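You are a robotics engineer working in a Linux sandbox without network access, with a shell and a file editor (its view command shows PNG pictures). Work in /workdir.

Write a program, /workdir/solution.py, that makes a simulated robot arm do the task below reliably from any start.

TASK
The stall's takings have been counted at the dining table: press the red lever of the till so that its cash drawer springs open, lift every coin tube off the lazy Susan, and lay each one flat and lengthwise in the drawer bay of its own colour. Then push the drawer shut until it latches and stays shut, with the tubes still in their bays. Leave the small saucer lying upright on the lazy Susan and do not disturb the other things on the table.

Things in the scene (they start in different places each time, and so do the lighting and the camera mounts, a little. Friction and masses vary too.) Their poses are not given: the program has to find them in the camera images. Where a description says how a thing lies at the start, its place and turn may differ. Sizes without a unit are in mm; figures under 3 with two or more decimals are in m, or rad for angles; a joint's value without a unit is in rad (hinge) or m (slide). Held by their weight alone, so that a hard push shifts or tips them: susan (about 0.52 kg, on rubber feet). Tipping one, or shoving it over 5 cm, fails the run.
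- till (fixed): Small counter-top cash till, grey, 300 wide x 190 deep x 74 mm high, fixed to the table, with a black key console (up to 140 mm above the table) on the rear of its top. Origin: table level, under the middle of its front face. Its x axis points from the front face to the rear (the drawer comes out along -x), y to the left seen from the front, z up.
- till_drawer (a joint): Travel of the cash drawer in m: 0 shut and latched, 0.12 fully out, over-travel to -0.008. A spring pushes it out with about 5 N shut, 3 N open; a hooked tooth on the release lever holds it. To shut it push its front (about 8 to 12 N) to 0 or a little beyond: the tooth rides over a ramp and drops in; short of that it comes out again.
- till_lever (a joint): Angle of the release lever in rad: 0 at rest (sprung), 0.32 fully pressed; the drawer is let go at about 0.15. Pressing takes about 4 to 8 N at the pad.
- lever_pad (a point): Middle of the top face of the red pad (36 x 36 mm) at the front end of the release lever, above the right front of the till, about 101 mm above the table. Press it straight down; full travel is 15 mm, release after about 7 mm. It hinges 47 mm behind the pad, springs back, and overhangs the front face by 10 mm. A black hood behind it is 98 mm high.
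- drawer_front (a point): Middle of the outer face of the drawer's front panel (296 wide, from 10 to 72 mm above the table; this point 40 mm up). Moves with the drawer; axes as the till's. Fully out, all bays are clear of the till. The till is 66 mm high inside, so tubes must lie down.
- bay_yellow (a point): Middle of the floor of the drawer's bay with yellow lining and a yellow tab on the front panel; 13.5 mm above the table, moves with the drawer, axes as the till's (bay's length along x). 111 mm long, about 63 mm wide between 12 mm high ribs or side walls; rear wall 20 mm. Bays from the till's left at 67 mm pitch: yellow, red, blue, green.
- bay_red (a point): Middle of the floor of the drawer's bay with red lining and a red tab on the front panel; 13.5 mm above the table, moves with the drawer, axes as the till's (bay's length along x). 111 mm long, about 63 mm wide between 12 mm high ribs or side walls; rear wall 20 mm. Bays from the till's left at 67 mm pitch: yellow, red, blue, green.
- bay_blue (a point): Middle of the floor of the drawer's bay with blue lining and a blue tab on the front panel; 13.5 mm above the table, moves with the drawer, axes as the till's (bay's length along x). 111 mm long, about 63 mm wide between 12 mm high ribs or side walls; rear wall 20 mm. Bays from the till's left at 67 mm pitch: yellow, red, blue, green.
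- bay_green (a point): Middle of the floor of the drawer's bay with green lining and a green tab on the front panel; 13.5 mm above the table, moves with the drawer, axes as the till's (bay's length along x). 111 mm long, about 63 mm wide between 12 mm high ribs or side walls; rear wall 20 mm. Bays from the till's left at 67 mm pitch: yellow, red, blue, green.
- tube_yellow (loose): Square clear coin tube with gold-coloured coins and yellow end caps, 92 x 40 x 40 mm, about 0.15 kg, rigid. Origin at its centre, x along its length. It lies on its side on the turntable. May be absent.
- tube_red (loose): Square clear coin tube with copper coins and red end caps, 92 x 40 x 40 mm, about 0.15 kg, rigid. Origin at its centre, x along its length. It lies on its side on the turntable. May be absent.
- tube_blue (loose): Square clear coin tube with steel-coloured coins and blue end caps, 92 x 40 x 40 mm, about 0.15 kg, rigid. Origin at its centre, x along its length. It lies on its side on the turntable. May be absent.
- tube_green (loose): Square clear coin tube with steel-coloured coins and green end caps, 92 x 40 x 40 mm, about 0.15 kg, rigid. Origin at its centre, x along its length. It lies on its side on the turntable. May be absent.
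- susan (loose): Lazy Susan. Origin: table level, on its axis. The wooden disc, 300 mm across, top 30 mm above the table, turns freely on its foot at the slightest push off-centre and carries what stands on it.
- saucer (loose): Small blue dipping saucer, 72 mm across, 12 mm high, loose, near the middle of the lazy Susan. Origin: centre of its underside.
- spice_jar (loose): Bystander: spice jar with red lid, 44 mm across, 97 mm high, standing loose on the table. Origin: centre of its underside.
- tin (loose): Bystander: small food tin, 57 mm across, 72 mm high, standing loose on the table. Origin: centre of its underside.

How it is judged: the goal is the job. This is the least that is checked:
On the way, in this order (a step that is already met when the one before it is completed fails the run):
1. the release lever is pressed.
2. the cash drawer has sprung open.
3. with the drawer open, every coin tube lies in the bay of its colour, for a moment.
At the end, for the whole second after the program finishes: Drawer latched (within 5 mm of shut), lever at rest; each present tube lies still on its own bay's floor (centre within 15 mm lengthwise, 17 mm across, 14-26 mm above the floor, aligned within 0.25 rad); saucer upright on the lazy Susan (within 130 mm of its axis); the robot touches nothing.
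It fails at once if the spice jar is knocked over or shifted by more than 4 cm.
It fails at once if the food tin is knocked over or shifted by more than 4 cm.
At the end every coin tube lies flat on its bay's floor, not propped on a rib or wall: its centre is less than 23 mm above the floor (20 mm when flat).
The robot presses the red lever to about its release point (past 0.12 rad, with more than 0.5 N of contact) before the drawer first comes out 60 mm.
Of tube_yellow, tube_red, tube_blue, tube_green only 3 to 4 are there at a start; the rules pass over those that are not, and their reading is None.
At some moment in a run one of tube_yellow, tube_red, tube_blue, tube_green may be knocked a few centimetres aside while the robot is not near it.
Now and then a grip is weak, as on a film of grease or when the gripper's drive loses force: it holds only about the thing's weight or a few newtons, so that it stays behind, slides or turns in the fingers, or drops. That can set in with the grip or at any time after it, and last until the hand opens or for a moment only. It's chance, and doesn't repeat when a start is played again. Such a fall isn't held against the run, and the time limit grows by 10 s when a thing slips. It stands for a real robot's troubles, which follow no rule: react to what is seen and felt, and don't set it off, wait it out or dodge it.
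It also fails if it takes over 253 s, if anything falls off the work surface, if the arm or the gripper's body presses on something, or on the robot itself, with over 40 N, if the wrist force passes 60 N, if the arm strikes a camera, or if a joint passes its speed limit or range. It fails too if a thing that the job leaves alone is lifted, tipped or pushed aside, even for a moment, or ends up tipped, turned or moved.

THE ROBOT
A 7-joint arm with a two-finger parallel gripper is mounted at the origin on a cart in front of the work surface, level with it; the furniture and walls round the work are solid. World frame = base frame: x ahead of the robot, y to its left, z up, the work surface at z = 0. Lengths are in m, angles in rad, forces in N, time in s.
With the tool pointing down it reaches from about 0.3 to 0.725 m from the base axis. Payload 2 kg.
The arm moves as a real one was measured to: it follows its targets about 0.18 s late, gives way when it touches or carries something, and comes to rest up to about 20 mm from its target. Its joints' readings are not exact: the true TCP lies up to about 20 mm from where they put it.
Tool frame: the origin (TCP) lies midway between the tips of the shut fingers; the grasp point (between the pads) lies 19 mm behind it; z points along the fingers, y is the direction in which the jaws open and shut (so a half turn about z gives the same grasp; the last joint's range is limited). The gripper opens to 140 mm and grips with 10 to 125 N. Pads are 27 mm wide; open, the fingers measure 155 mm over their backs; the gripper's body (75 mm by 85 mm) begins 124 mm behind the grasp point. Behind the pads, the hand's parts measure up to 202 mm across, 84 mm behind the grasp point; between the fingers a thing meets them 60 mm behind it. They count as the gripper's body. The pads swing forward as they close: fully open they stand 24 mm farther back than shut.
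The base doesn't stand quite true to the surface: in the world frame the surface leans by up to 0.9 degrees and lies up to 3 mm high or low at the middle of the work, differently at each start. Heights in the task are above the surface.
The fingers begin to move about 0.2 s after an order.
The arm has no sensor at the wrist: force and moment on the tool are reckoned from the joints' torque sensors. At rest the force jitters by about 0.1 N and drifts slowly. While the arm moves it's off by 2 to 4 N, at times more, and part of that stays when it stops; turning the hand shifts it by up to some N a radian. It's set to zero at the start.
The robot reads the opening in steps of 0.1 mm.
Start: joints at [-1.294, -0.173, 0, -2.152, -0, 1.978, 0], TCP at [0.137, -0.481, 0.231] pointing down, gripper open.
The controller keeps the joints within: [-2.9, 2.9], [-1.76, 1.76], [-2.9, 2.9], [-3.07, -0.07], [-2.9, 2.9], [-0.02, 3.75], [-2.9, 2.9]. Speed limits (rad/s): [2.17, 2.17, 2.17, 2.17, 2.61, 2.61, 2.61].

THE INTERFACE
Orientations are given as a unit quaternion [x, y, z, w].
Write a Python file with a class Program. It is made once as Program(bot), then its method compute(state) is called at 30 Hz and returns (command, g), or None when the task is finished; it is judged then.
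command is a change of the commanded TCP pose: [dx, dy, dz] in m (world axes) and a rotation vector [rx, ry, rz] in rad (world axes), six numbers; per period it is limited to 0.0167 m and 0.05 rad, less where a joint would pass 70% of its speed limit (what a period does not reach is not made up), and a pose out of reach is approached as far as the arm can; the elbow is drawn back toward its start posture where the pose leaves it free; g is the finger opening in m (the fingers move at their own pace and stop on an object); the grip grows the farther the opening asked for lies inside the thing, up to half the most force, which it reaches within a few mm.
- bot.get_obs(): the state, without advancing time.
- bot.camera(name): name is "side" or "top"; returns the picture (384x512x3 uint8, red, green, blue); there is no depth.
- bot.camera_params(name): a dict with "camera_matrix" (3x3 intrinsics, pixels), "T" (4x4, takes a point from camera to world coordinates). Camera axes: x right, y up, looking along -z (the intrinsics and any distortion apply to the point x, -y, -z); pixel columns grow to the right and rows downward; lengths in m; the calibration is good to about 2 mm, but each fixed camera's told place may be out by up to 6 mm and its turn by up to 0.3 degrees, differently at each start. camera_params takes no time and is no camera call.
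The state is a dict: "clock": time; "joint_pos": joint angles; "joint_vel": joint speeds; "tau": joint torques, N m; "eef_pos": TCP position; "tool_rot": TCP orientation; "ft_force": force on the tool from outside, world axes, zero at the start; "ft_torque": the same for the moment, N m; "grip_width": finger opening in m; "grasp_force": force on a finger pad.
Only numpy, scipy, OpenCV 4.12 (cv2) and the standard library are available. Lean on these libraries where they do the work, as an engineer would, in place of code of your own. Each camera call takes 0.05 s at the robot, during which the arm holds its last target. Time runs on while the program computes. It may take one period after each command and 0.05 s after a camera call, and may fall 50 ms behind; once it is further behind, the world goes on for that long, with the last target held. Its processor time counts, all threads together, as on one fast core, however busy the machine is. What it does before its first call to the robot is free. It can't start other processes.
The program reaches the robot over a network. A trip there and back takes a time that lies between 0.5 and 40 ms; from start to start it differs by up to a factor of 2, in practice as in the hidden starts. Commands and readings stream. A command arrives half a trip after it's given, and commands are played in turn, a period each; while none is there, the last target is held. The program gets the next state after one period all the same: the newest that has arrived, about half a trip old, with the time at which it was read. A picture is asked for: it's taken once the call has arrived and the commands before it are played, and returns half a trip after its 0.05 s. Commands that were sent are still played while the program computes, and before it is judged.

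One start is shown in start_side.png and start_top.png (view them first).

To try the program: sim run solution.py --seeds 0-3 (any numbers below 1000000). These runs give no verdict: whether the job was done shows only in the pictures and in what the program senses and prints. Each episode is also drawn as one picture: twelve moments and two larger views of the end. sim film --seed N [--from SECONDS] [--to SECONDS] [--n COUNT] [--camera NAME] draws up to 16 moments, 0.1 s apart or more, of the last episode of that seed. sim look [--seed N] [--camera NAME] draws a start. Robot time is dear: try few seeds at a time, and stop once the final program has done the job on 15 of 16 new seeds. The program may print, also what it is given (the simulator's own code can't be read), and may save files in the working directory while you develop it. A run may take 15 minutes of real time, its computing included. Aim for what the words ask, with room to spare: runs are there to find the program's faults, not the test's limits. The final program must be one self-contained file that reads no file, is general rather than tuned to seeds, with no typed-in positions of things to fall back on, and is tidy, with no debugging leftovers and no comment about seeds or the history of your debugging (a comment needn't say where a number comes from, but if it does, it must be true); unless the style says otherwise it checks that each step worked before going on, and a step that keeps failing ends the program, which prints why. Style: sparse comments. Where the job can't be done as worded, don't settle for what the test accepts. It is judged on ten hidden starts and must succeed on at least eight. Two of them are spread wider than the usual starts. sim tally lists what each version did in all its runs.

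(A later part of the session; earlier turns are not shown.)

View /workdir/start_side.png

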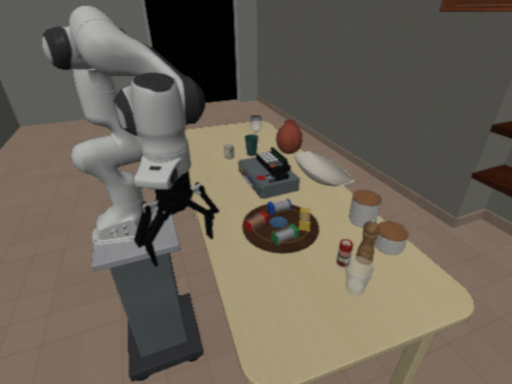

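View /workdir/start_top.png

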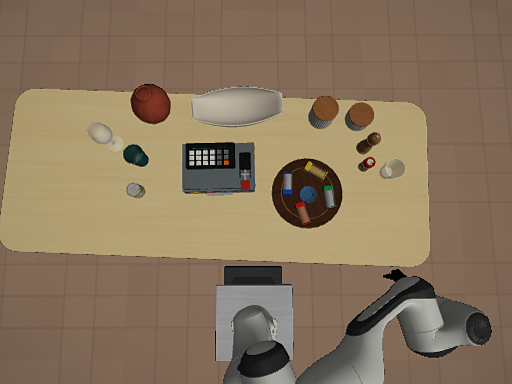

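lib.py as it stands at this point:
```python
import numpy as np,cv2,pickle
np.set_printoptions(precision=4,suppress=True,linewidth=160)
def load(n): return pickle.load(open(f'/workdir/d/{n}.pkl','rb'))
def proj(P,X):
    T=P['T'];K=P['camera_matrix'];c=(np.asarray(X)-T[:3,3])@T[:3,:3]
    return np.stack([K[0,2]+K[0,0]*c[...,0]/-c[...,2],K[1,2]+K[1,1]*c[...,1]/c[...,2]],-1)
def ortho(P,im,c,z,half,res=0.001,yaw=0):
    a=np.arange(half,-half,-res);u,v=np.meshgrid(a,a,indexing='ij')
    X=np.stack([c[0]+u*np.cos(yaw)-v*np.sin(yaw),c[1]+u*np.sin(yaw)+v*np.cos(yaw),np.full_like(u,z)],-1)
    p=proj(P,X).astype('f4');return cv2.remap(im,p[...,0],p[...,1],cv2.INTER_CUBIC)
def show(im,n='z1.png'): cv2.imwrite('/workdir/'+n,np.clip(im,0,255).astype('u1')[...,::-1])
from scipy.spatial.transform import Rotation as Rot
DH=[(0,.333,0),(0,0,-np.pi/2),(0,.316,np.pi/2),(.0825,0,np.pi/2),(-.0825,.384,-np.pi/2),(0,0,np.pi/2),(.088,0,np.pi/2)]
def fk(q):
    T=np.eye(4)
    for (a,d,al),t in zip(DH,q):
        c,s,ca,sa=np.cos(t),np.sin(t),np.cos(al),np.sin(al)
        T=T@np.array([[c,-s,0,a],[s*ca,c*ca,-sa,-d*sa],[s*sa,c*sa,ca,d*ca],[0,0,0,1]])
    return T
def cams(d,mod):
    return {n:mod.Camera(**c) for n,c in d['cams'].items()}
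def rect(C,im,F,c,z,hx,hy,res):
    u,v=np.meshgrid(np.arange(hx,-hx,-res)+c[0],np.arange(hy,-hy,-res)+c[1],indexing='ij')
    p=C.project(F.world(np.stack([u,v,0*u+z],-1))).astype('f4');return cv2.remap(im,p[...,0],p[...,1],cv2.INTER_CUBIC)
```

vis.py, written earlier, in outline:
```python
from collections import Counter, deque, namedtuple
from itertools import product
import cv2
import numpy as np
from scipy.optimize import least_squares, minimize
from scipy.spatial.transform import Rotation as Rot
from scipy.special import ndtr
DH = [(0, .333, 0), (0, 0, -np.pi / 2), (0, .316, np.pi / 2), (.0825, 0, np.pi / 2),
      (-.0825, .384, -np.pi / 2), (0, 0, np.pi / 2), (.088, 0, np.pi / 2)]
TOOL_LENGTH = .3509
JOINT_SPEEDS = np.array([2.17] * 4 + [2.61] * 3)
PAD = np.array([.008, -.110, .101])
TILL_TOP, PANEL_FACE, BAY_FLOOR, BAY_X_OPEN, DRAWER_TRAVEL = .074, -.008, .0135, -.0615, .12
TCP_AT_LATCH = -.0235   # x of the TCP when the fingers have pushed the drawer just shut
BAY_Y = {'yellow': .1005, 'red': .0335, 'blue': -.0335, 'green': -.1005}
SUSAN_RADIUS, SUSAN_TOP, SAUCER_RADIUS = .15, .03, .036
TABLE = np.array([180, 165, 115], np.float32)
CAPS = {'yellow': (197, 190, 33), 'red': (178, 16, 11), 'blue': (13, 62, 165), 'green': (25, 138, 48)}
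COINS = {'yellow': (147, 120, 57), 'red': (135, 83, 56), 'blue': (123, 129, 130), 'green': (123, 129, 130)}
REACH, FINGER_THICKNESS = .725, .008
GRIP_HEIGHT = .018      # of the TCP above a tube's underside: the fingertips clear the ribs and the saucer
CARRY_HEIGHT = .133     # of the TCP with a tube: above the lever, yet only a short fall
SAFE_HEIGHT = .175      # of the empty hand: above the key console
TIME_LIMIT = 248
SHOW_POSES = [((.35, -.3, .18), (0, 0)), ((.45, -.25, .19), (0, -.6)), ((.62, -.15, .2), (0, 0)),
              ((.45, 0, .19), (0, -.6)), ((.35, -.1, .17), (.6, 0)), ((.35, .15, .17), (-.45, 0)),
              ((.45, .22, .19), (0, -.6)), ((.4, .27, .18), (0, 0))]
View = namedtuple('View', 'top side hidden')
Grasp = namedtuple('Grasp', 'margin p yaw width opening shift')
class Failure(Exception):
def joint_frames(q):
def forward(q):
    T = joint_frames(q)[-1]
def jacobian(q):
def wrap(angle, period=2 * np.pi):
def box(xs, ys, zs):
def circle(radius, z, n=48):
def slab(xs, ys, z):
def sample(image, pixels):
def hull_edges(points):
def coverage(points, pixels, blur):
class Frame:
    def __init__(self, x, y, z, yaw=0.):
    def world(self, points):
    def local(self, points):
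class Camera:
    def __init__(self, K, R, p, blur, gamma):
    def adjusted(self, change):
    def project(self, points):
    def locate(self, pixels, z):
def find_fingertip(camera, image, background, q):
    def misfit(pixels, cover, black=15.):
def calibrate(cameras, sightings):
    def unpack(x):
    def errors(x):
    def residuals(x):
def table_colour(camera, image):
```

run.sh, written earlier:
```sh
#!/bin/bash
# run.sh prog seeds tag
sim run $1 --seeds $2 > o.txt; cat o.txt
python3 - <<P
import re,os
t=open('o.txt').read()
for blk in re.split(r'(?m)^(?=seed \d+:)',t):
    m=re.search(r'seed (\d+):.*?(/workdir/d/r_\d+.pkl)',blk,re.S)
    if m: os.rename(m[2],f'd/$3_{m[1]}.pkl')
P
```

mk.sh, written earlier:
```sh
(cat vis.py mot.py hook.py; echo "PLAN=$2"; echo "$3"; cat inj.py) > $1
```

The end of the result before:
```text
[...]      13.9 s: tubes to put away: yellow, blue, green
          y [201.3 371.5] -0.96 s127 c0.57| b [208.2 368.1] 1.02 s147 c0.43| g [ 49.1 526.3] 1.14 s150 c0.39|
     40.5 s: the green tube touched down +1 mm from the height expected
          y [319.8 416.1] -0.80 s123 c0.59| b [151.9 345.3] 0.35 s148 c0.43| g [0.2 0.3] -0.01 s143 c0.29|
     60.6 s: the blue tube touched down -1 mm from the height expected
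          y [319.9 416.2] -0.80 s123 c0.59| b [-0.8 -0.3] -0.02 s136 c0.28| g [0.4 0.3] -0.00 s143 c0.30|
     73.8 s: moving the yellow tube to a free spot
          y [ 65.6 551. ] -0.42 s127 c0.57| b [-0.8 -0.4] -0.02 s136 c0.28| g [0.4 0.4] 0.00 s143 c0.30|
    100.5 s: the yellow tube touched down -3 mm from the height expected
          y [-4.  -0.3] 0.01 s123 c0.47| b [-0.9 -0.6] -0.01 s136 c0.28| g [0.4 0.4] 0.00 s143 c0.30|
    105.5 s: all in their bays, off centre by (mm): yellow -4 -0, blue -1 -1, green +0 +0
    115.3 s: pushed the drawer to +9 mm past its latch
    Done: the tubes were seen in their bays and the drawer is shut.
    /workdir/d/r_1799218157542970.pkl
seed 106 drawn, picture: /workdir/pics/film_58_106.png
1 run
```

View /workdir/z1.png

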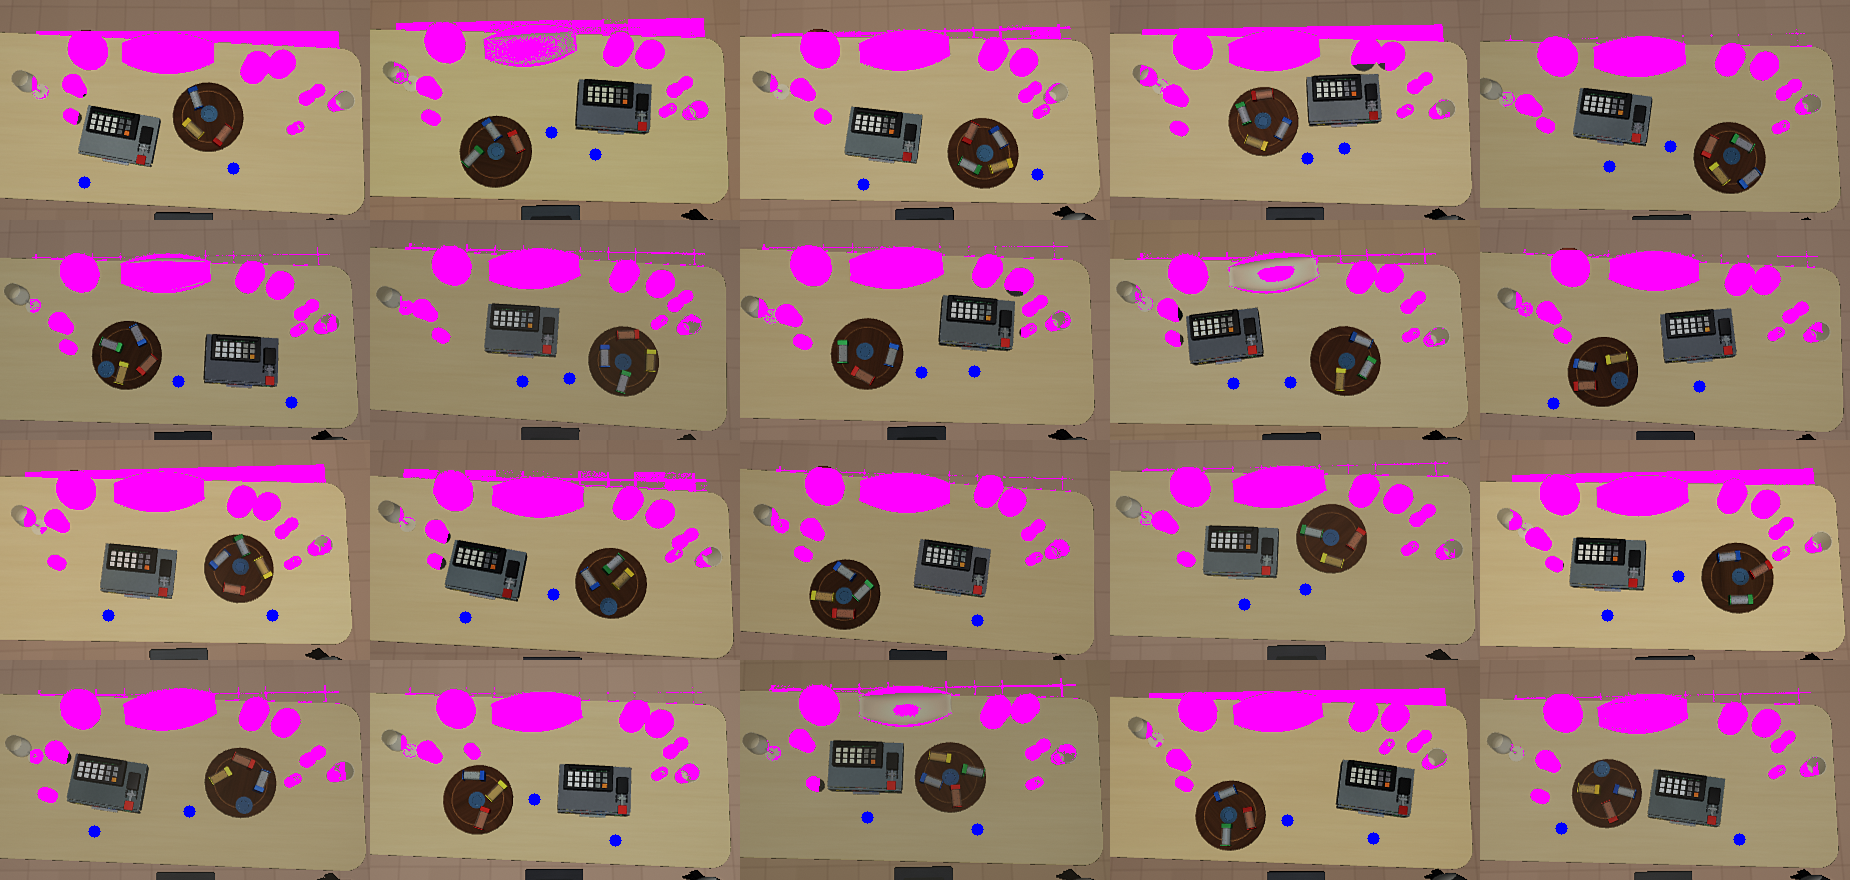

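```bash
cd /workdir; cat vis.py mot.py > solution.py; awk 'length>120' solution.py; sim run solution.py --seeds 200-207 | grep -v drawn
```

```text
seed 200: ran (97.02 s, 2.85 s of it while the program computed)
  peaks (forces smoothed over 0.04 s; joint_speed as a share of its limit): {'wrist_N': 18.04, 'joint_speed': 0.55}
  printed:
     14.0 s: tubes to put away: yellow, blue, green
     37.2 s: the yellow tube touched down -1 mm from the height expected
     57.0 s: the blue tube touched down -4 mm from the height expected
     75.4 s: the green tube touched down -3 mm from the height expected
     80.5 s: all in their bays, off centre by (mm): yellow -2 +0, blue -2 -0, green -1 -0
     89.9 s: pushed the drawer to +9 mm past its latch
    Done: the tubes were seen in their bays and the drawer is shut.
seed 201: ran (100.22 s, 2.98 s of it while the program computed)
  peaks (forces smoothed over 0.04 s; joint_speed as a share of its limit): {'wrist_N': 19.49, 'joint_speed': 0.63}
  printed:
     13.8 s: tubes to put away: yellow, blue, green
     37.7 s: the yellow tube touched down -1 mm from the height expected
     57.8 s: the blue tube touched down -2 mm from the height expected
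     78.5 s: the green tube touched down -3 mm from the height expected
     83.5 s: all in their bays, off centre by (mm): yellow -4 +3, blue -1 +0, green +1 +0
     93.2 s: pushed the drawer to +8 mm past its latch
    Done: the tubes were seen in their bays and the drawer is shut.
seed 202: ran (121.56 s, 4.23 s of it while the program computed)
  peaks (forces smoothed over 0.04 s; joint_speed as a share of its limit): {'wrist_N': 18.69, 'joint_speed': 0.63}
  printed:
     14.1 s: tubes to put away: yellow, red, blue, green
     39.7 s: the green tube touched down -1 mm from the height expected
     59.9 s: the blue tube touched down -1 mm from the height expected
     81.1 s: the red tube touched down +6 mm from the height expected
     99.7 s: the yellow tube touched down -1 mm from the height expected
    104.7 s: all in their bays, off centre by (mm): yellow -2 -0, red -2 -0, blue -1 +0, green -1 -1
    114.5 s: pushed the drawer to +9 mm past its latch
    Done: the tubes were seen in their bays and the drawer is shut.
seed 203: ran (119.69 s, 4.24 s of it while the program computed)
  peaks (forces smoothed over 0.04 s; joint_speed as a share of its limit): {'wrist_N': 19.32, 'joint_speed': 0.64}
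  printed:
     14.4 s: tubes to put away: yellow, red, blue, green
     38.7 s: the yellow tube touched down -3 mm from the height expected
     59.2 s: the red tube touched down -4 mm from the height expected
     79.5 s: the blue tube touched down -3 mm from the height expected
     98.2 s: the green tube touched down -2 mm from the height expected
    103.1 s: all in their bays, off centre by (mm): yellow -2 +0, red -3 +0, blue -2 +0, green +1 +0
    112.8 s: pushed the drawer to +8 mm past its latch
    Done: the tubes were seen in their bays and the drawer is shut.
seed 204: ran (101.89 s, 2.93 s of it while the program computed)
  peaks (forces smoothed over 0.04 s; joint_speed as a share of its limit): {'wrist_N': 19.12, 'joint_speed': 0.63}
  printed:
     13.9 s: tubes to put away: yellow, blue, green
     42.0 s: the green tube touched down -2 mm from the height expected
     62.2 s: the blue tube touched down +2 mm from the height expected
     80.7 s: the yellow tube touched down +0 mm from the height expected
     85.6 s: all in their bays, off centre by (mm): yellow -1 -0, blue -1 -1, green -2 -1
     95.0 s: pushed the drawer to +8 mm past its latch
    Done: the tubes were seen in their bays and the drawer is shut.
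seed 205: ran (115.29 s, 3.94 s of it while the program computed)
  peaks (forces smoothed over 0.04 s; joint_speed as a share of its limit): {'wrist_N': 18.49, 'joint_speed': 0.65}
  printed:
     14.4 s: tubes to put away: yellow, red, blue, green
     38.9 s: the yellow tube touched down -2 mm from the height expected
     57.0 s: the red tube touched down -2 mm from the height expected
     76.2 s: the blue tube touched down -2 mm from the height expected
     93.8 s: the green tube touched down -2 mm from the height expected
     98.7 s: all in their bays, off centre by (mm): yellow -1 +2, red +0 +1, blue -1 +1, green +0 +0
    108.4 s: pushed the drawer to +9 mm past its latch
    Done: the tubes were seen in their bays and the drawer is shut.
seed 206: ran (117.44 s, 4.35 s of it while the program computed)
  peaks (forces smoothed over 0.04 s; joint_speed as a share of its limit): {'wrist_N': 20.35, 'joint_speed': 0.63}
  printed:
     13.9 s: tubes to put away: yellow, red, blue, green
     37.8 s: the yellow tube touched down -2 mm from the height expected
     56.4 s: the red tube touched down -2 mm from the height expected
     77.2 s: the blue tube touched down -3 mm from the height expected
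     96.2 s: the green tube touched down -2 mm from the height expected
    101.0 s: all in their bays, off centre by (mm): yellow -2 -0, red -0 +0, blue -1 +0, green -1 -0
    110.6 s: pushed the drawer to +8 mm past its latch
    Done: the tubes were seen in their bays and the drawer is shut.
seed 207: ran (120.17 s, 4.2 s of it while the program computed)
  peaks (forces smoothed over 0.04 s; joint_speed as a share of its limit): {'wrist_N': 19.41, 'joint_speed': 0.58}
  printed:
     13.9 s: tubes to put away: yellow, red, blue, green
     38.5 s: the yellow tube touched down +1 mm from the height expected
     58.6 s: the red tube touched down +1 mm from the height expected
     78.6 s: the blue tube touched down -1 mm from the height expected
     98.4 s: the green tube touched down -1 mm from the height expected
    103.3 s: all in their bays, off centre by (mm): yellow -0 +0, red -2 -0, blue -3 -0, green -1 +0
    113.1 s: pushed the drawer to +9 mm past its latch
    Done: the tubes were seen in their bays and the drawer is shut.
8 run
```

```bash
cd /workdir; sim run solution.py --seeds 208-215 | grep -v drawn; python3 - <<'E'
import cv2,glob,numpy as np
o=[]
for s in range(200,216):
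    im=cv2.imread(sorted(glob.glob(f'pics/film_*_{s}.png'))[-1]);c=im[760:1010,90:510].copy();cv2.putText(c,str(s),(5,20),0,.6,(0,0,0),2);o.append(c)
cv2.imwrite('z1.png',np.vstack([np.hstack(o[i:i+4]) for i in range(0,16,4)]))
E
```

View /workdir/z1.png

```text
seed 208: ran (130.32 s, 3.65 s of it while the program computed)
  peaks (forces smoothed over 0.04 s; joint_speed as a share of its limit): {'wrist_N': 17.92, 'joint_speed': 0.65}
  printed:
     14.4 s: tubes to put away: yellow, red, green
     39.1 s: the yellow tube touched down -1 mm from the height expected
     57.1 s: the yellow tube touched down +0 mm from the height expected
     69.5 s: the grip on the red tube is weak; putting it back
     89.7 s: the red tube touched down -2 mm from the height expected
    109.2 s: the green tube touched down -1 mm from the height expected
    114.0 s: all in their bays, off centre by (mm): yellow -6 +1, red +0 +0, green -0 +0
    123.5 s: pushed the drawer to +9 mm past its latch
    Done: the tubes were seen in their bays and the drawer is shut.
seed 209: ran (95.58 s, 2.97 s of it while the program computed)
  peaks (forces smoothed over 0.04 s; joint_speed as a share of its limit): {'wrist_N': 18.18, 'joint_speed': 0.56}
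  printed:
     13.7 s: tubes to put away: yellow, red, blue
     37.8 s: the blue tube touched down -1 mm from the height expected
     55.9 s: the red tube touched down -1 mm from the height expected
     75.2 s: the yellow tube touched down -1 mm from the height expected
     79.8 s: all in their bays, off centre by (mm): yellow -1 +0, red +0 -1, blue -0 -1
     88.9 s: pushed the drawer to +7 mm past its latch
    Done: the tubes were seen in their bays and the drawer is shut.
seed 210: ran (131.0 s, 3.91 s of it while the program computed)
  peaks (forces smoothed over 0.04 s; joint_speed as a share of its limit): {'wrist_N': 19.03, 'joint_speed': 0.61}
  printed:
     13.7 s: tubes to put away: yellow, red, green
     39.0 s: the green tube touched down -1 mm from the height expected
     57.5 s: the yellow tube touched down -3 mm from the height expected
     69.0 s: moving the red tube to a free spot
     83.7 s: moving the red tube to a free spot
    109.5 s: the red tube touched down +0 mm from the height expected
    114.6 s: all in their bays, off centre by (mm): yellow -2 +1, red -2 +0, green -1 -0
    124.1 s: pushed the drawer to +8 mm past its latch
    Done: the tubes were seen in their bays and the drawer is shut.
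seed 211: ran (127.05 s, 4.75 s of it while the program computed)
  peaks (forces smoothed over 0.04 s; joint_speed as a share of its limit): {'wrist_N': 19.58, 'joint_speed': 0.63}
  printed:
     13.8 s: tubes to put away: yellow, red, blue, green
     27.5 s: something has moved by the yellow tube
     47.6 s: the yellow tube touched down -1 mm from the height expected
     67.2 s: the red tube touched down -1 mm from the height expected
     87.5 s: the blue tube touched down -1 mm from the height expected
    105.5 s: the green tube touched down +2 mm from the height expected
    110.5 s: all in their bays, off centre by (mm): yellow +0 +0, red -2 +1, blue -2 +1, green -1 +0
    120.1 s: pushed the drawer to +9 mm past its latch
    Done: the tubes were seen in their bays and the drawer is shut.
seed 212: ran (96.87 s, 2.83 s of it while the program computed)
  peaks (forces smoothed over 0.04 s; joint_speed as a share of its limit): {'wrist_N': 19.55, 'joint_speed': 0.65}
  printed:
     14.0 s: tubes to put away: yellow, red, green
     40.4 s: the green tube touched down -3 mm from the height expected
     58.1 s: the red tube touched down -3 mm from the height expected
     75.9 s: the yellow tube touched down +0 mm from the height expected
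     80.6 s: all in their bays, off centre by (mm): yellow -2 +1, red +1 -1, green -1 -1
     90.1 s: pushed the drawer to +8 mm past its latch
    Done: the tubes were seen in their bays and the drawer is shut.
seed 213: ran (120.32 s, 4.19 s of it while the program computed)
  peaks (forces smoothed over 0.04 s; joint_speed as a share of its limit): {'wrist_N': 19.31, 'joint_speed': 0.63}
  printed:
     13.8 s: tubes to put away: yellow, red, blue, green
     40.0 s: the green tube touched down +0 mm from the height expected
     59.3 s: the blue tube touched down -1 mm from the height expected
     79.1 s: the red tube touched down -2 mm from the height expected
     98.5 s: the yellow tube touched down -1 mm from the height expected
    103.5 s: all in their bays, off centre by (mm): yellow +1 +0, red -2 -1, blue -2 -1, green +1 +0
    113.3 s: pushed the drawer to +8 mm past its latch
    Done: the tubes were seen in their bays and the drawer is shut.
seed 214: ran (125.88 s, 4.28 s of it while the program computed)
  peaks (forces smoothed over 0.04 s; joint_speed as a share of its limit): {'wrist_N': 18.41, 'joint_speed': 0.63}
  printed:
     13.8 s: tubes to put away: yellow, red, blue, green
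     41.2 s: the green tube touched down -0 mm from the height expected
     62.4 s: the blue tube touched down -2 mm from the height expected
     83.3 s: the red tube touched down -1 mm from the height expected
    103.1 s: the yellow tube touched down -0 mm from the height expected
    108.4 s: all in their bays, off centre by (mm): yellow -2 +1, red -0 -0, blue -1 +0, green -1 -1
    118.5 s: pushed the drawer to +8 mm past its latch
    Done: the tubes were seen in their bays and the drawer is shut.
seed 215: ran (135.17 s, 4.72 s of it while the program computed)
  peaks (forces smoothed over 0.04 s; joint_speed as a share of its limit): {'wrist_N': 14.78, 'joint_speed': 0.64}
  printed:
     14.4 s: tubes to put away: yellow, red, blue, green
     39.0 s: the yellow tube touched down -2 mm from the height expected
     59.3 s: the red tube touched down -1 mm from the height expected
     76.7 s: the yellow tube touched down +1 mm from the height expected
     95.6 s: the blue tube touched down +0 mm from the height expected
    114.2 s: the green tube touched down -1 mm from the height expected
    118.9 s: all in their bays, off centre by (mm): yellow -2 +1, red -0 +1, blue +0 +0, green -0 +0
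    128.5 s: pushed the drawer to +10 mm past its latch
    Done: the tubes were seen in their bays and the drawer is shut.
8 run
```

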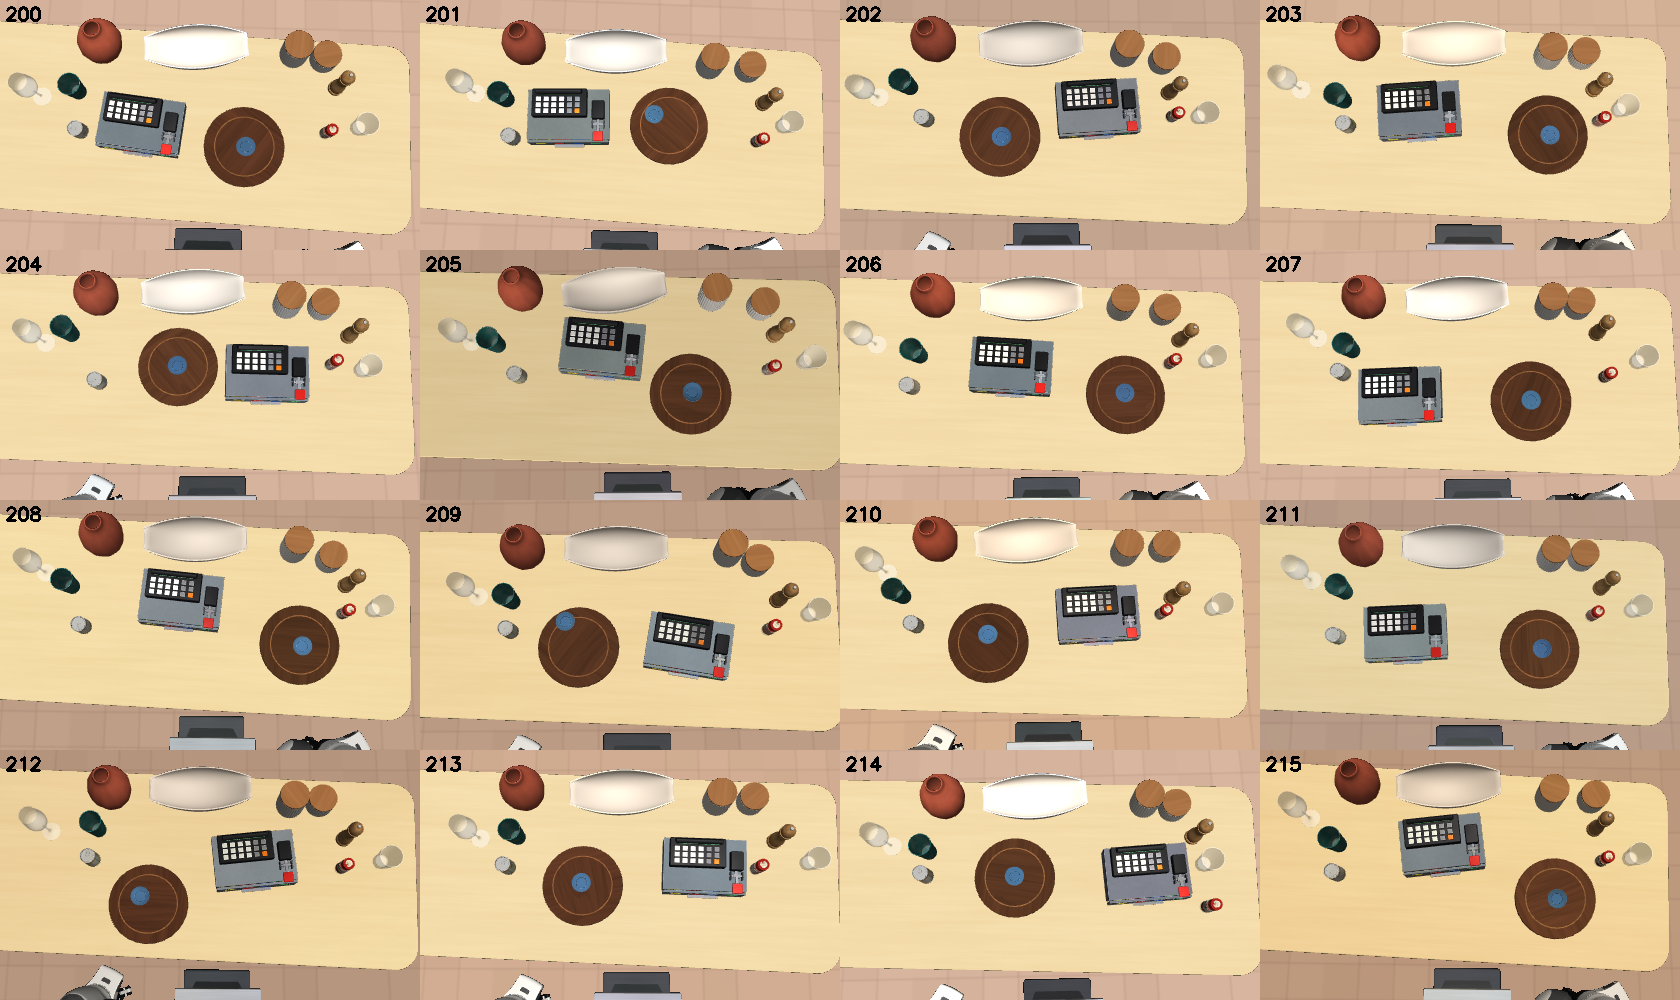

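```bash
cd /workdir; python3 - <<'E'
import subprocess,cv2,numpy as np,re
T=dict(zip(range(200,216),[97,100.2,121.5,119.6,101.8,115.2,117.4,120.1,130.3,95.5,131,127,96.8,120.3,125.8,135.1]))
o=[]
for s,t in T.items():
    r=subprocess.run(f'sim film --seed {s} --from 0.1 --to {t-.1} --n 2 --camera top',shell=True,capture_output=True,text=True).stdout
    im=cv2.imread(re.search(r'/\S+png',r)[0]);w=im.shape[1]//2
    if s==200: print(im.shape)
    a,b=im[:,:w].astype(int),im[:,w:2*w].astype(int);c=b.astype('u1');c[abs(a-b).max(2)>25]=(255,0,255);o.append(cv2.resize(c[int(c.shape[0]*.15):int(c.shape[0]*.75)],(450,int(450*.6*c.shape[0]/w))))
cv2.imwrite('z1.png',np.vstack([np.hstack(o[i:i+4]) for i in range(0,16,4)]))
E
sim film --seed 210 --from 60 --to 114 --n 16 --camera side; sim tally | tail -8
```

View /workdir/z1.png

```text
(450, 1200, 3)
picture: /workdir/pics/part_23_210.png
version 17, i2.py: 1 runs, on seeds 19; peak wrist force 22 N, highest fall 22 mm, largest shift of a thing to be left alone 0 mm
version 18, i3.py: 1 runs, on seeds 15; peak wrist force 16 N, highest fall 0 mm, largest shift of a thing to be left alone 0 mm
version 19, i1.py: 1 runs, on seeds 9; peak wrist force 17 N, highest fall 34 mm, largest shift of a thing to be left alone 0 mm
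version 20, solution.py: 8 runs, on seeds 100-107; peak wrist force 20 N, highest fall 12 mm, largest shift of a thing to be left alone 0 mm
version 21, dev.py: 1 runs, on seeds 106; peak wrist force 19 N, highest fall 12 mm, largest shift of a thing to be left alone 0 mm
version 22, dev.py: 1 runs, on seeds 104; peak wrist force 20 N, highest fall 0 mm, largest shift of a thing to be left alone 0 mm
version 23, dev.py: 2 runs, on seeds 104,106; peak wrist force 20 N, highest fall 12 mm, largest shift of a thing to be left alone 0 mm
version 24, solution.py as it stands: 16 runs, on seeds 200-215; peak wrist force 20 N, highest fall 9 mm, largest shift of a thing to be left alone 5 mm
```

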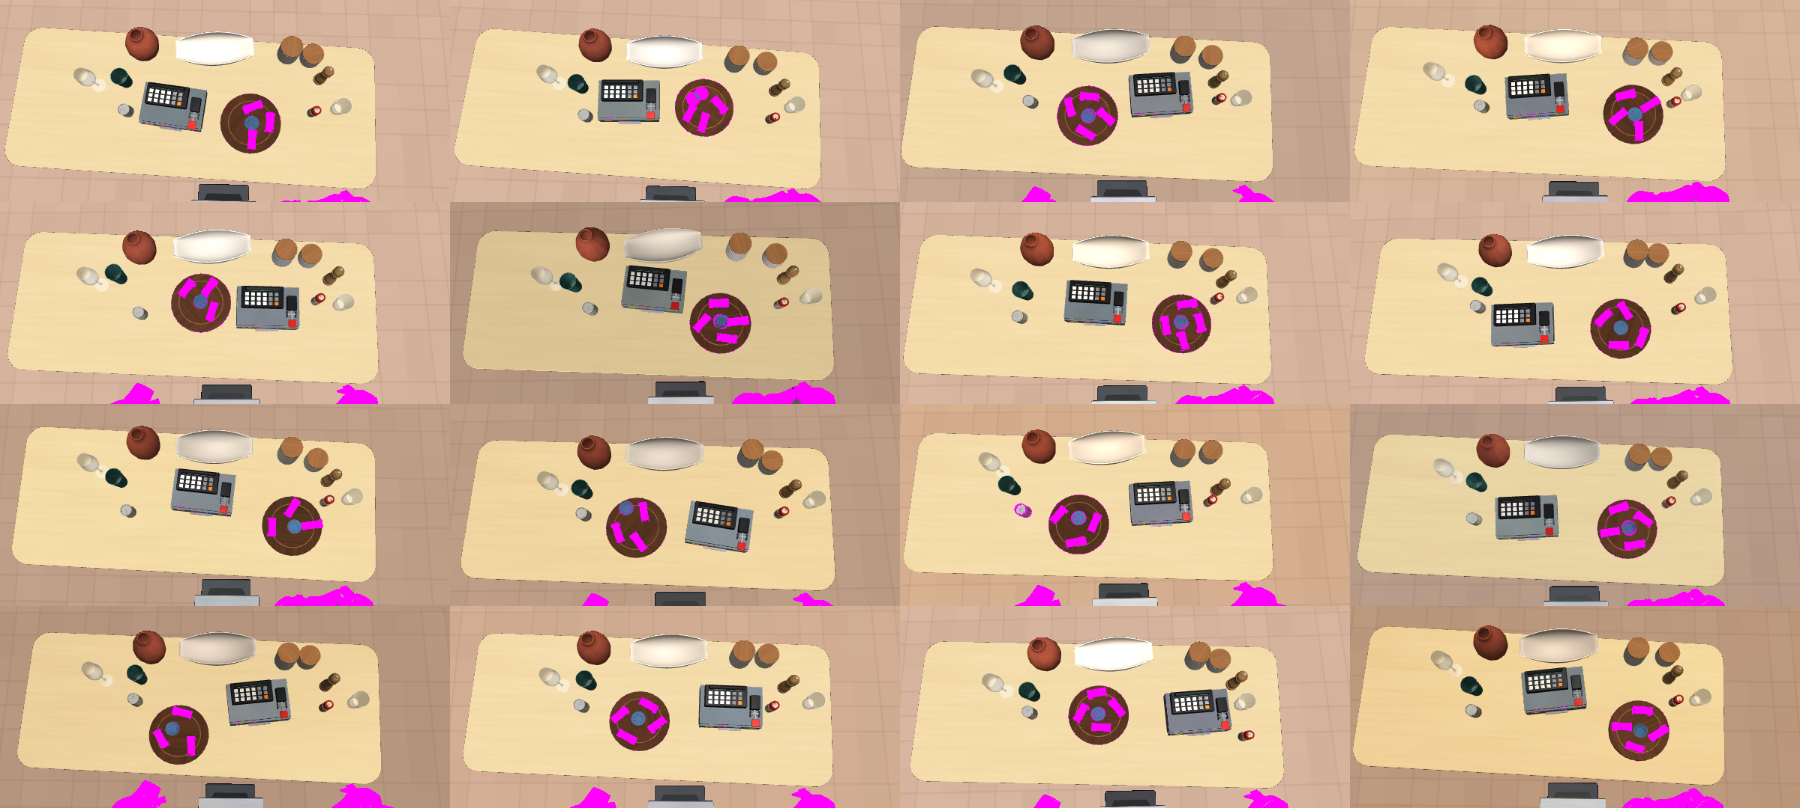

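View /workdir/pics/part_23_210.png

```bash
cd /workdir; cat vis.py mot.py hook.py > dev.py; echo TIME_LIMIT=97 >> dev.py; ./run.sh dev.py 210 c; python3 - <<'E'
from lib import *
import vis
d=load('c_210');C=cams(d,vis);o=[]
S=[x for x in d['shots'] if x['n']=='top'];S=[S[0]]+[x for x in S if x['t']>20][1::2];print([round(x['t'],1) for x in S])
for x in S[:8]: o.append(rect(C['top'],x['im'],vis.Frame(0,0,0),(.52,.36),.04,.22,.22,.001))
while len(o)<8:o.append(o[0]*0)
show(np.vstack([np.hstack(o[:4]),np.hstack(o[4:])]))
for l in d['log'][::15]:
    if l['clock']>62: print('%.1f'%l['clock'],l['what'],l['p'].round(3),l['ft_force'].round(1),round(l['grip_width'],3))
E
sim tally | tail -1
```

View /workdir/z1.png

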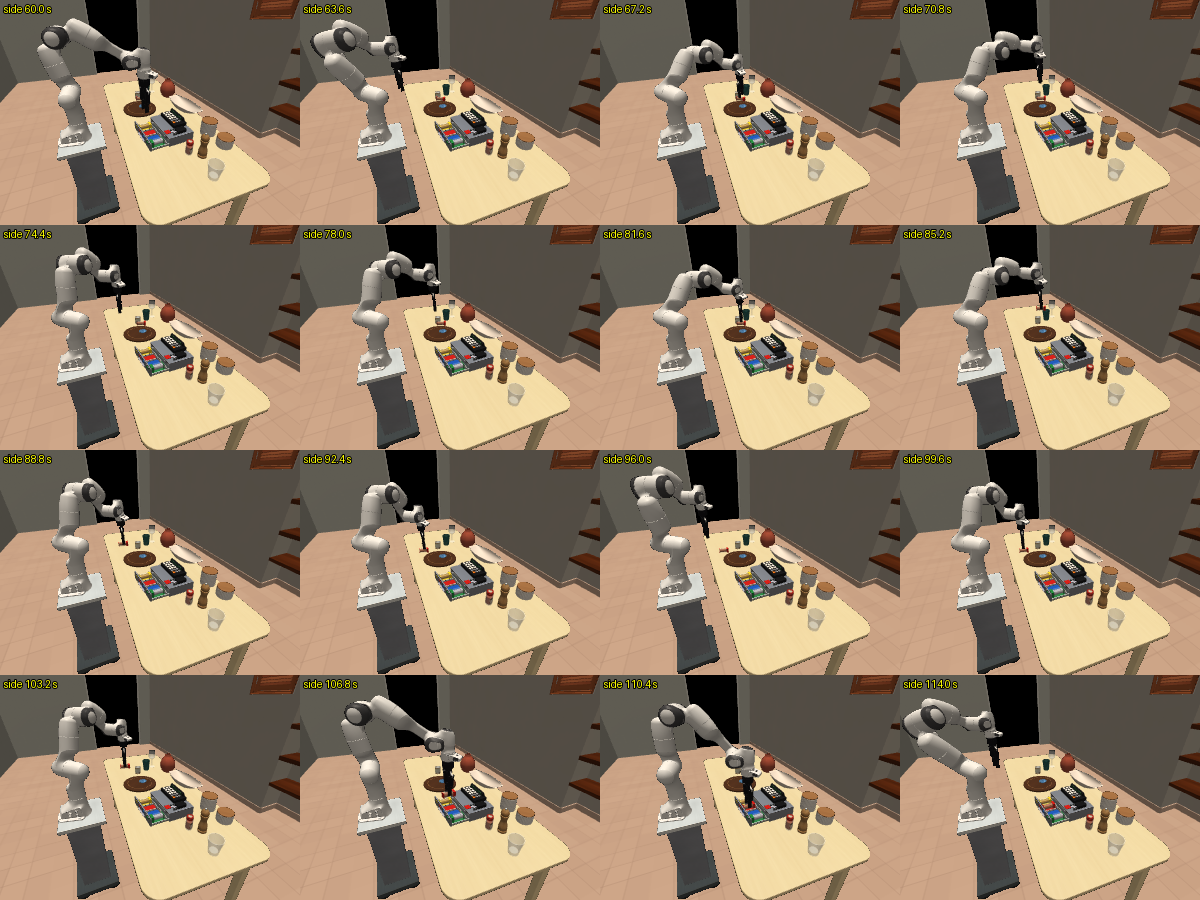

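```text
seed 210: ran (98.41 s, 3.06 s of it while the program computed)
  peaks (forces smoothed over 0.04 s; joint_speed as a share of its limit): {'wrist_N': 19.02, 'joint_speed': 0.61}
  printed:
          y [ 73.3 227.6] -0.44 s115 c0.52| r [121.3 469.4] -0.75 s130 c0.39| g [-17.1 523.5] -1.44 s139 c0.32|
     13.7 s: tubes to put away: yellow, red, green
          y [ 73.8 227.6] -0.43 s115 c0.52| r [121.9 469.4] -0.75 s131 c0.39| g [-16.6 523.5] -1.44 s139 c0.32|
     39.1 s: the green tube touched down -1 mm from the height expected
          y [ 81.4 228. ] -0.33 s115 c0.51| r [159.1 577.5] -0.71 s122 c0.40| g [-1. -0.] -0.04 s119 c0.17|
     57.6 s: the yellow tube touched down -3 mm from the height expected
          y [-2.3  0.4] -0.05 s110 c0.43| r [159.1 577.4] -0.71 s122 c0.41| g [-1.1  0. ] -0.04 s121 c0.19|
     69.1 s: moving the red tube to a free spot
          y [-2.3  0.5] -0.05 s111 c0.44| r [ -9.6 621.1] -0.49 s131 c0.40| g [-1.2 -0. ] -0.03 s121 c0.19|
     94.5 s: the red tube touched down +0 mm from the height expected
    Gave up: out of time
    /workdir/d/r_1799218871937845.pkl
seed 210 drawn, picture: /workdir/pics/film_75_210.png
1 run
[0.0, 25.3, 44.6, 62.5, 79.9]
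62.5 look/wait [0.165 0.305 0.207] [-2.  -0.1  0.3] 0.055
63.6 travel/move [0.191 0.313 0.207] [-3.2 -2.  -0.1] 0.07
64.1 travel/move [0.325 0.381 0.205] [-2.2 -0.9 -1.1] 0.07
64.6 travel/move [0.516 0.413 0.183] [-2.3  0.8  1.6] 0.07
65.1 travel/move [0.597 0.416 0.17 ] [-1.3 -0.4  0.8] 0.07
65.6 put_away/settle [0.6   0.42  0.095] [-1.9 -0.7 -1. ] 0.07
66.1 put_away/push [0.6   0.427 0.079] [-1.3  1.4  0.2] 0.07
66.6 put_away/push [0.599 0.422 0.067] [-1.  -0.7  0.7] 0.07
67.1 put_away/push [0.598 0.422 0.049] [-2.5 -0.8  1.8] 0.07
67.6 put_away/settle [0.599 0.423 0.028] [-1.4 -0.2 -0.4] 0.07
68.1 grip/wait [0.6   0.423 0.017] [-2.  -0.6  0.9] 0.07
68.6 put_away/push [0.6   0.424 0.018] [-0.6 -0.4  2.2] 0.037
69.1 lay_on_table/move [0.6   0.425 0.019] [-0.5 -0.3 -2.7] 0.037
69.6 lay_on_table/move [0.6   0.425 0.049] [-1.  -2.8 -1.8] 0.037
70.1 lay_on_table/move [0.6   0.426 0.121] [-2.9 -1.  -3.1] 0.037
70.6 lay_on_table/move [0.6   0.427 0.181] [-2.  -0.3 -2.5] 0.037
71.1 lay_on_table/move [0.584 0.439 0.191] [ 0.6 -1.6 -1.4] 0.037
71.6 lay_on_table/move [0.469 0.468 0.196] [-2.8  0.1 -2.2] 0.037
72.1 lay_on_table/move [0.433 0.464 0.187] [-2.   0.1 -0.1] 0.037
72.6 lay_on_table/move [0.431 0.459 0.121] [-1.5 -1.  -0.5] 0.037
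73.1 lay_on_table/settle [0.431 0.459 0.086] [-3.1 -0.5  0.8] 0.037
73.6 lay_on_table/settle [0.43  0.461 0.086] [-2.2 -1.   0.4] 0.037
74.1 lay_on_table/push [0.432 0.461 0.089] [-3.   0.1  0.6] 0.037
74.6 lay_on_table/push [0.429 0.458 0.081] [-2.6  0.1  0.2] 0.037
75.1 lay_on_table/push [0.428 0.458 0.065] [-2.8 -0.6  0.4] 0.037
75.6 lay_on_table/push [0.43  0.459 0.047] [-2.1  0.2 -0.7] 0.037
76.1 lay_on_table/push [0.431 0.461 0.03 ] [-0.5 -0.9 -0.2] 0.037
76.6 grip/wait [0.431 0.461 0.019] [-1.2 -1.2 -0.4] 0.037
77.1 travel/move [0.431 0.462 0.021] [-1.6 -2.2  0.7] 0.075
77.6 travel/move [0.431 0.462 0.056] [-1.5 -0.8 -1.6] 0.075
78.1 travel/move [0.43  0.463 0.168] [-1.9 -0.8  1.7] 0.075
78.6 travel/move [0.355 0.447 0.178] [-1.   1.5  0.9] 0.075
79.1 travel/move [0.203 0.347 0.206] [-3.2  0.3  0.6] 0.075
79.7 look/wait [0.172 0.309 0.208] [-0.7  1.5  0.2] 0.075
80.8 travel/move [0.178 0.318 0.209] [-2.2 -0.7 -0.4] 0.07
81.3 travel/move [0.29  0.401 0.204] [-1.7 -0.6  0.7] 0.07
81.8 travel/move [0.42  0.462 0.174] [-2.  -0.1 -0.6] 0.07
82.3 travel/move [0.426 0.468 0.118] [-2.5 -0.1  0.9] 0.07
82.8 put_away/settle [0.426 0.467 0.082] [ 0.1 -0.5  1.3] 0.07
83.4 put_away/push [0.424 0.466 0.078] [-1.7 -0.4  1.3] 0.07
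83.9 put_away/push [0.422 0.463 0.07 ] [-1.3 -0.1  0.2] 0.07
84.4 put_away/push [0.421 0.464 0.05 ] [-1.9 -0.2  0. ] 0.07
84.9 put_away/push [0.423 0.465 0.03 ] [-2.8 -0.6 -0.3] 0.07
85.4 grip/wait [0.423 0.466 0.017] [-2.7 -1.4  0.5] 0.07
85.9 put_away/push [0.424 0.467 0.017] [-1.1 -1.6  2.9] 0.037
86.4 lay_in_bay/move [0.423 0.467 0.019] [-1.4 -1.5 -1.6] 0.037
86.9 lay_in_bay/move [0.423 0.467 0.059] [-1.9 -0.6 -1.1] 0.037
87.4 lay_in_bay/move [0.422 0.468 0.123] [-2.  -1.7  0.6] 0.037
87.9 lay_in_bay/move [0.429 0.45  0.126] [-1.5  1.3 -0.4] 0.037
88.4 lay_in_bay/move [0.44  0.349 0.128] [-1.5  0.9 -0.8] 0.037
88.9 lay_in_bay/move [0.449 0.206 0.13 ] [-1.5  0.3 -0.9] 0.037
89.4 lay_in_bay/move [0.454 0.056 0.132] [-0.8  1.3 -1. ] 0.037
89.9 lay_in_bay/move [ 0.451 -0.064  0.131] [-2.6  0.6 -0.4] 0.037
90.4 lay_in_bay/move [ 0.451 -0.134  0.132] [-2.3 -0.4 -1.4] 0.037
90.9 lay_in_bay/settle [ 0.457 -0.146  0.133] [-2.5  1.1 -2.6] 0.037
91.4 lay_in_bay/settle [ 0.459 -0.153  0.136] [-1.5  0.6 -0.9] 0.037
91.9 lay_in_bay/push [ 0.458 -0.156  0.136] [-1.9  0.  -0.8] 0.037
92.4 lay_in_bay/push [ 0.461 -0.157  0.118] [-0.9 -0.2 -0.2] 0.037
92.9 lay_in_bay/push [ 0.457 -0.156  0.09 ] [-2.9 -1.   1. ] 0.037
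93.4 lay_in_bay/push [ 0.456 -0.155  0.063] [-1.5  0.2 -1.4] 0.037
93.9 lay_in_bay/push [ 0.456 -0.155  0.05 ] [-1.  -0.1 -1.2] 0.037
94.4 lay_in_bay/push [ 0.455 -0.155  0.038] [-2.1  0.1 -0.5] 0.037
94.9 grip/wait [ 0.455 -0.155  0.035] [-2.6 -0.   1.5] 0.037
95.4 let_go/push [ 0.455 -0.155  0.035] [-2.1  0.  -0.4] 0.046
95.9 grip/wait [ 0.454 -0.154  0.048] [-2.   0.1  0.3] 0.046
96.4 travel/move [ 0.453 -0.153  0.054] [-2.3  1.  -1.4] 0.055
96.9 travel/move [ 0.458 -0.152  0.152] [-1.8 -1.1  1.3] 0.055
version 25, dev.py: 1 runs, on seeds 210; peak wrist force 19 N, highest fall 4 mm, largest shift of a thing to be left alone 1 mm
```

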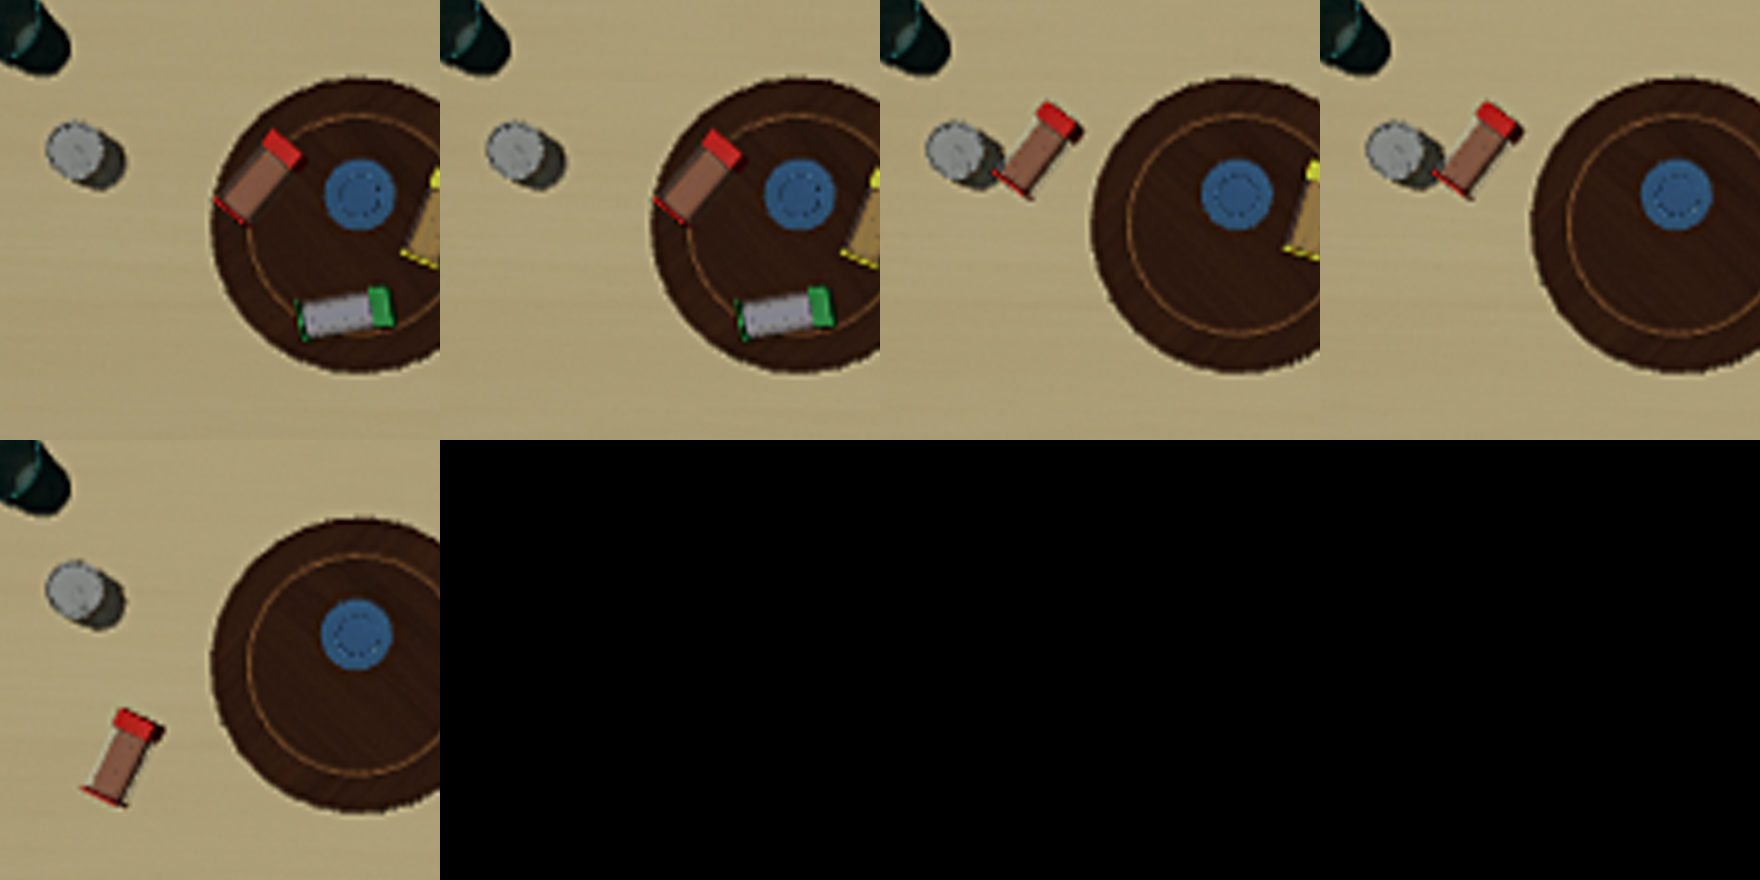

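```bash
cd /workdir; grep -nEi 'dbg|debug|seed|pickle|open\(' solution.py; wc -l solution.py; sim tally | grep 'as it stands'; rm -rf d __pycache__ base.py cal.py dev.py hook.py i[123].py inj.py lib.py mk.sh mot.py vis.py o.txt p[12].py probe0.py run.sh t.py t2.py t3.py tr.py z1.png z2.png; ls
```

```text
1002 solution.py
version 24, solution.py as it stands: 16 runs, on seeds 200-215; peak wrist force 20 N, highest fall 9 mm, largest shift of a thing to be left alone 5 mm
pics
solution.py
start_side.png
start_top.png
```

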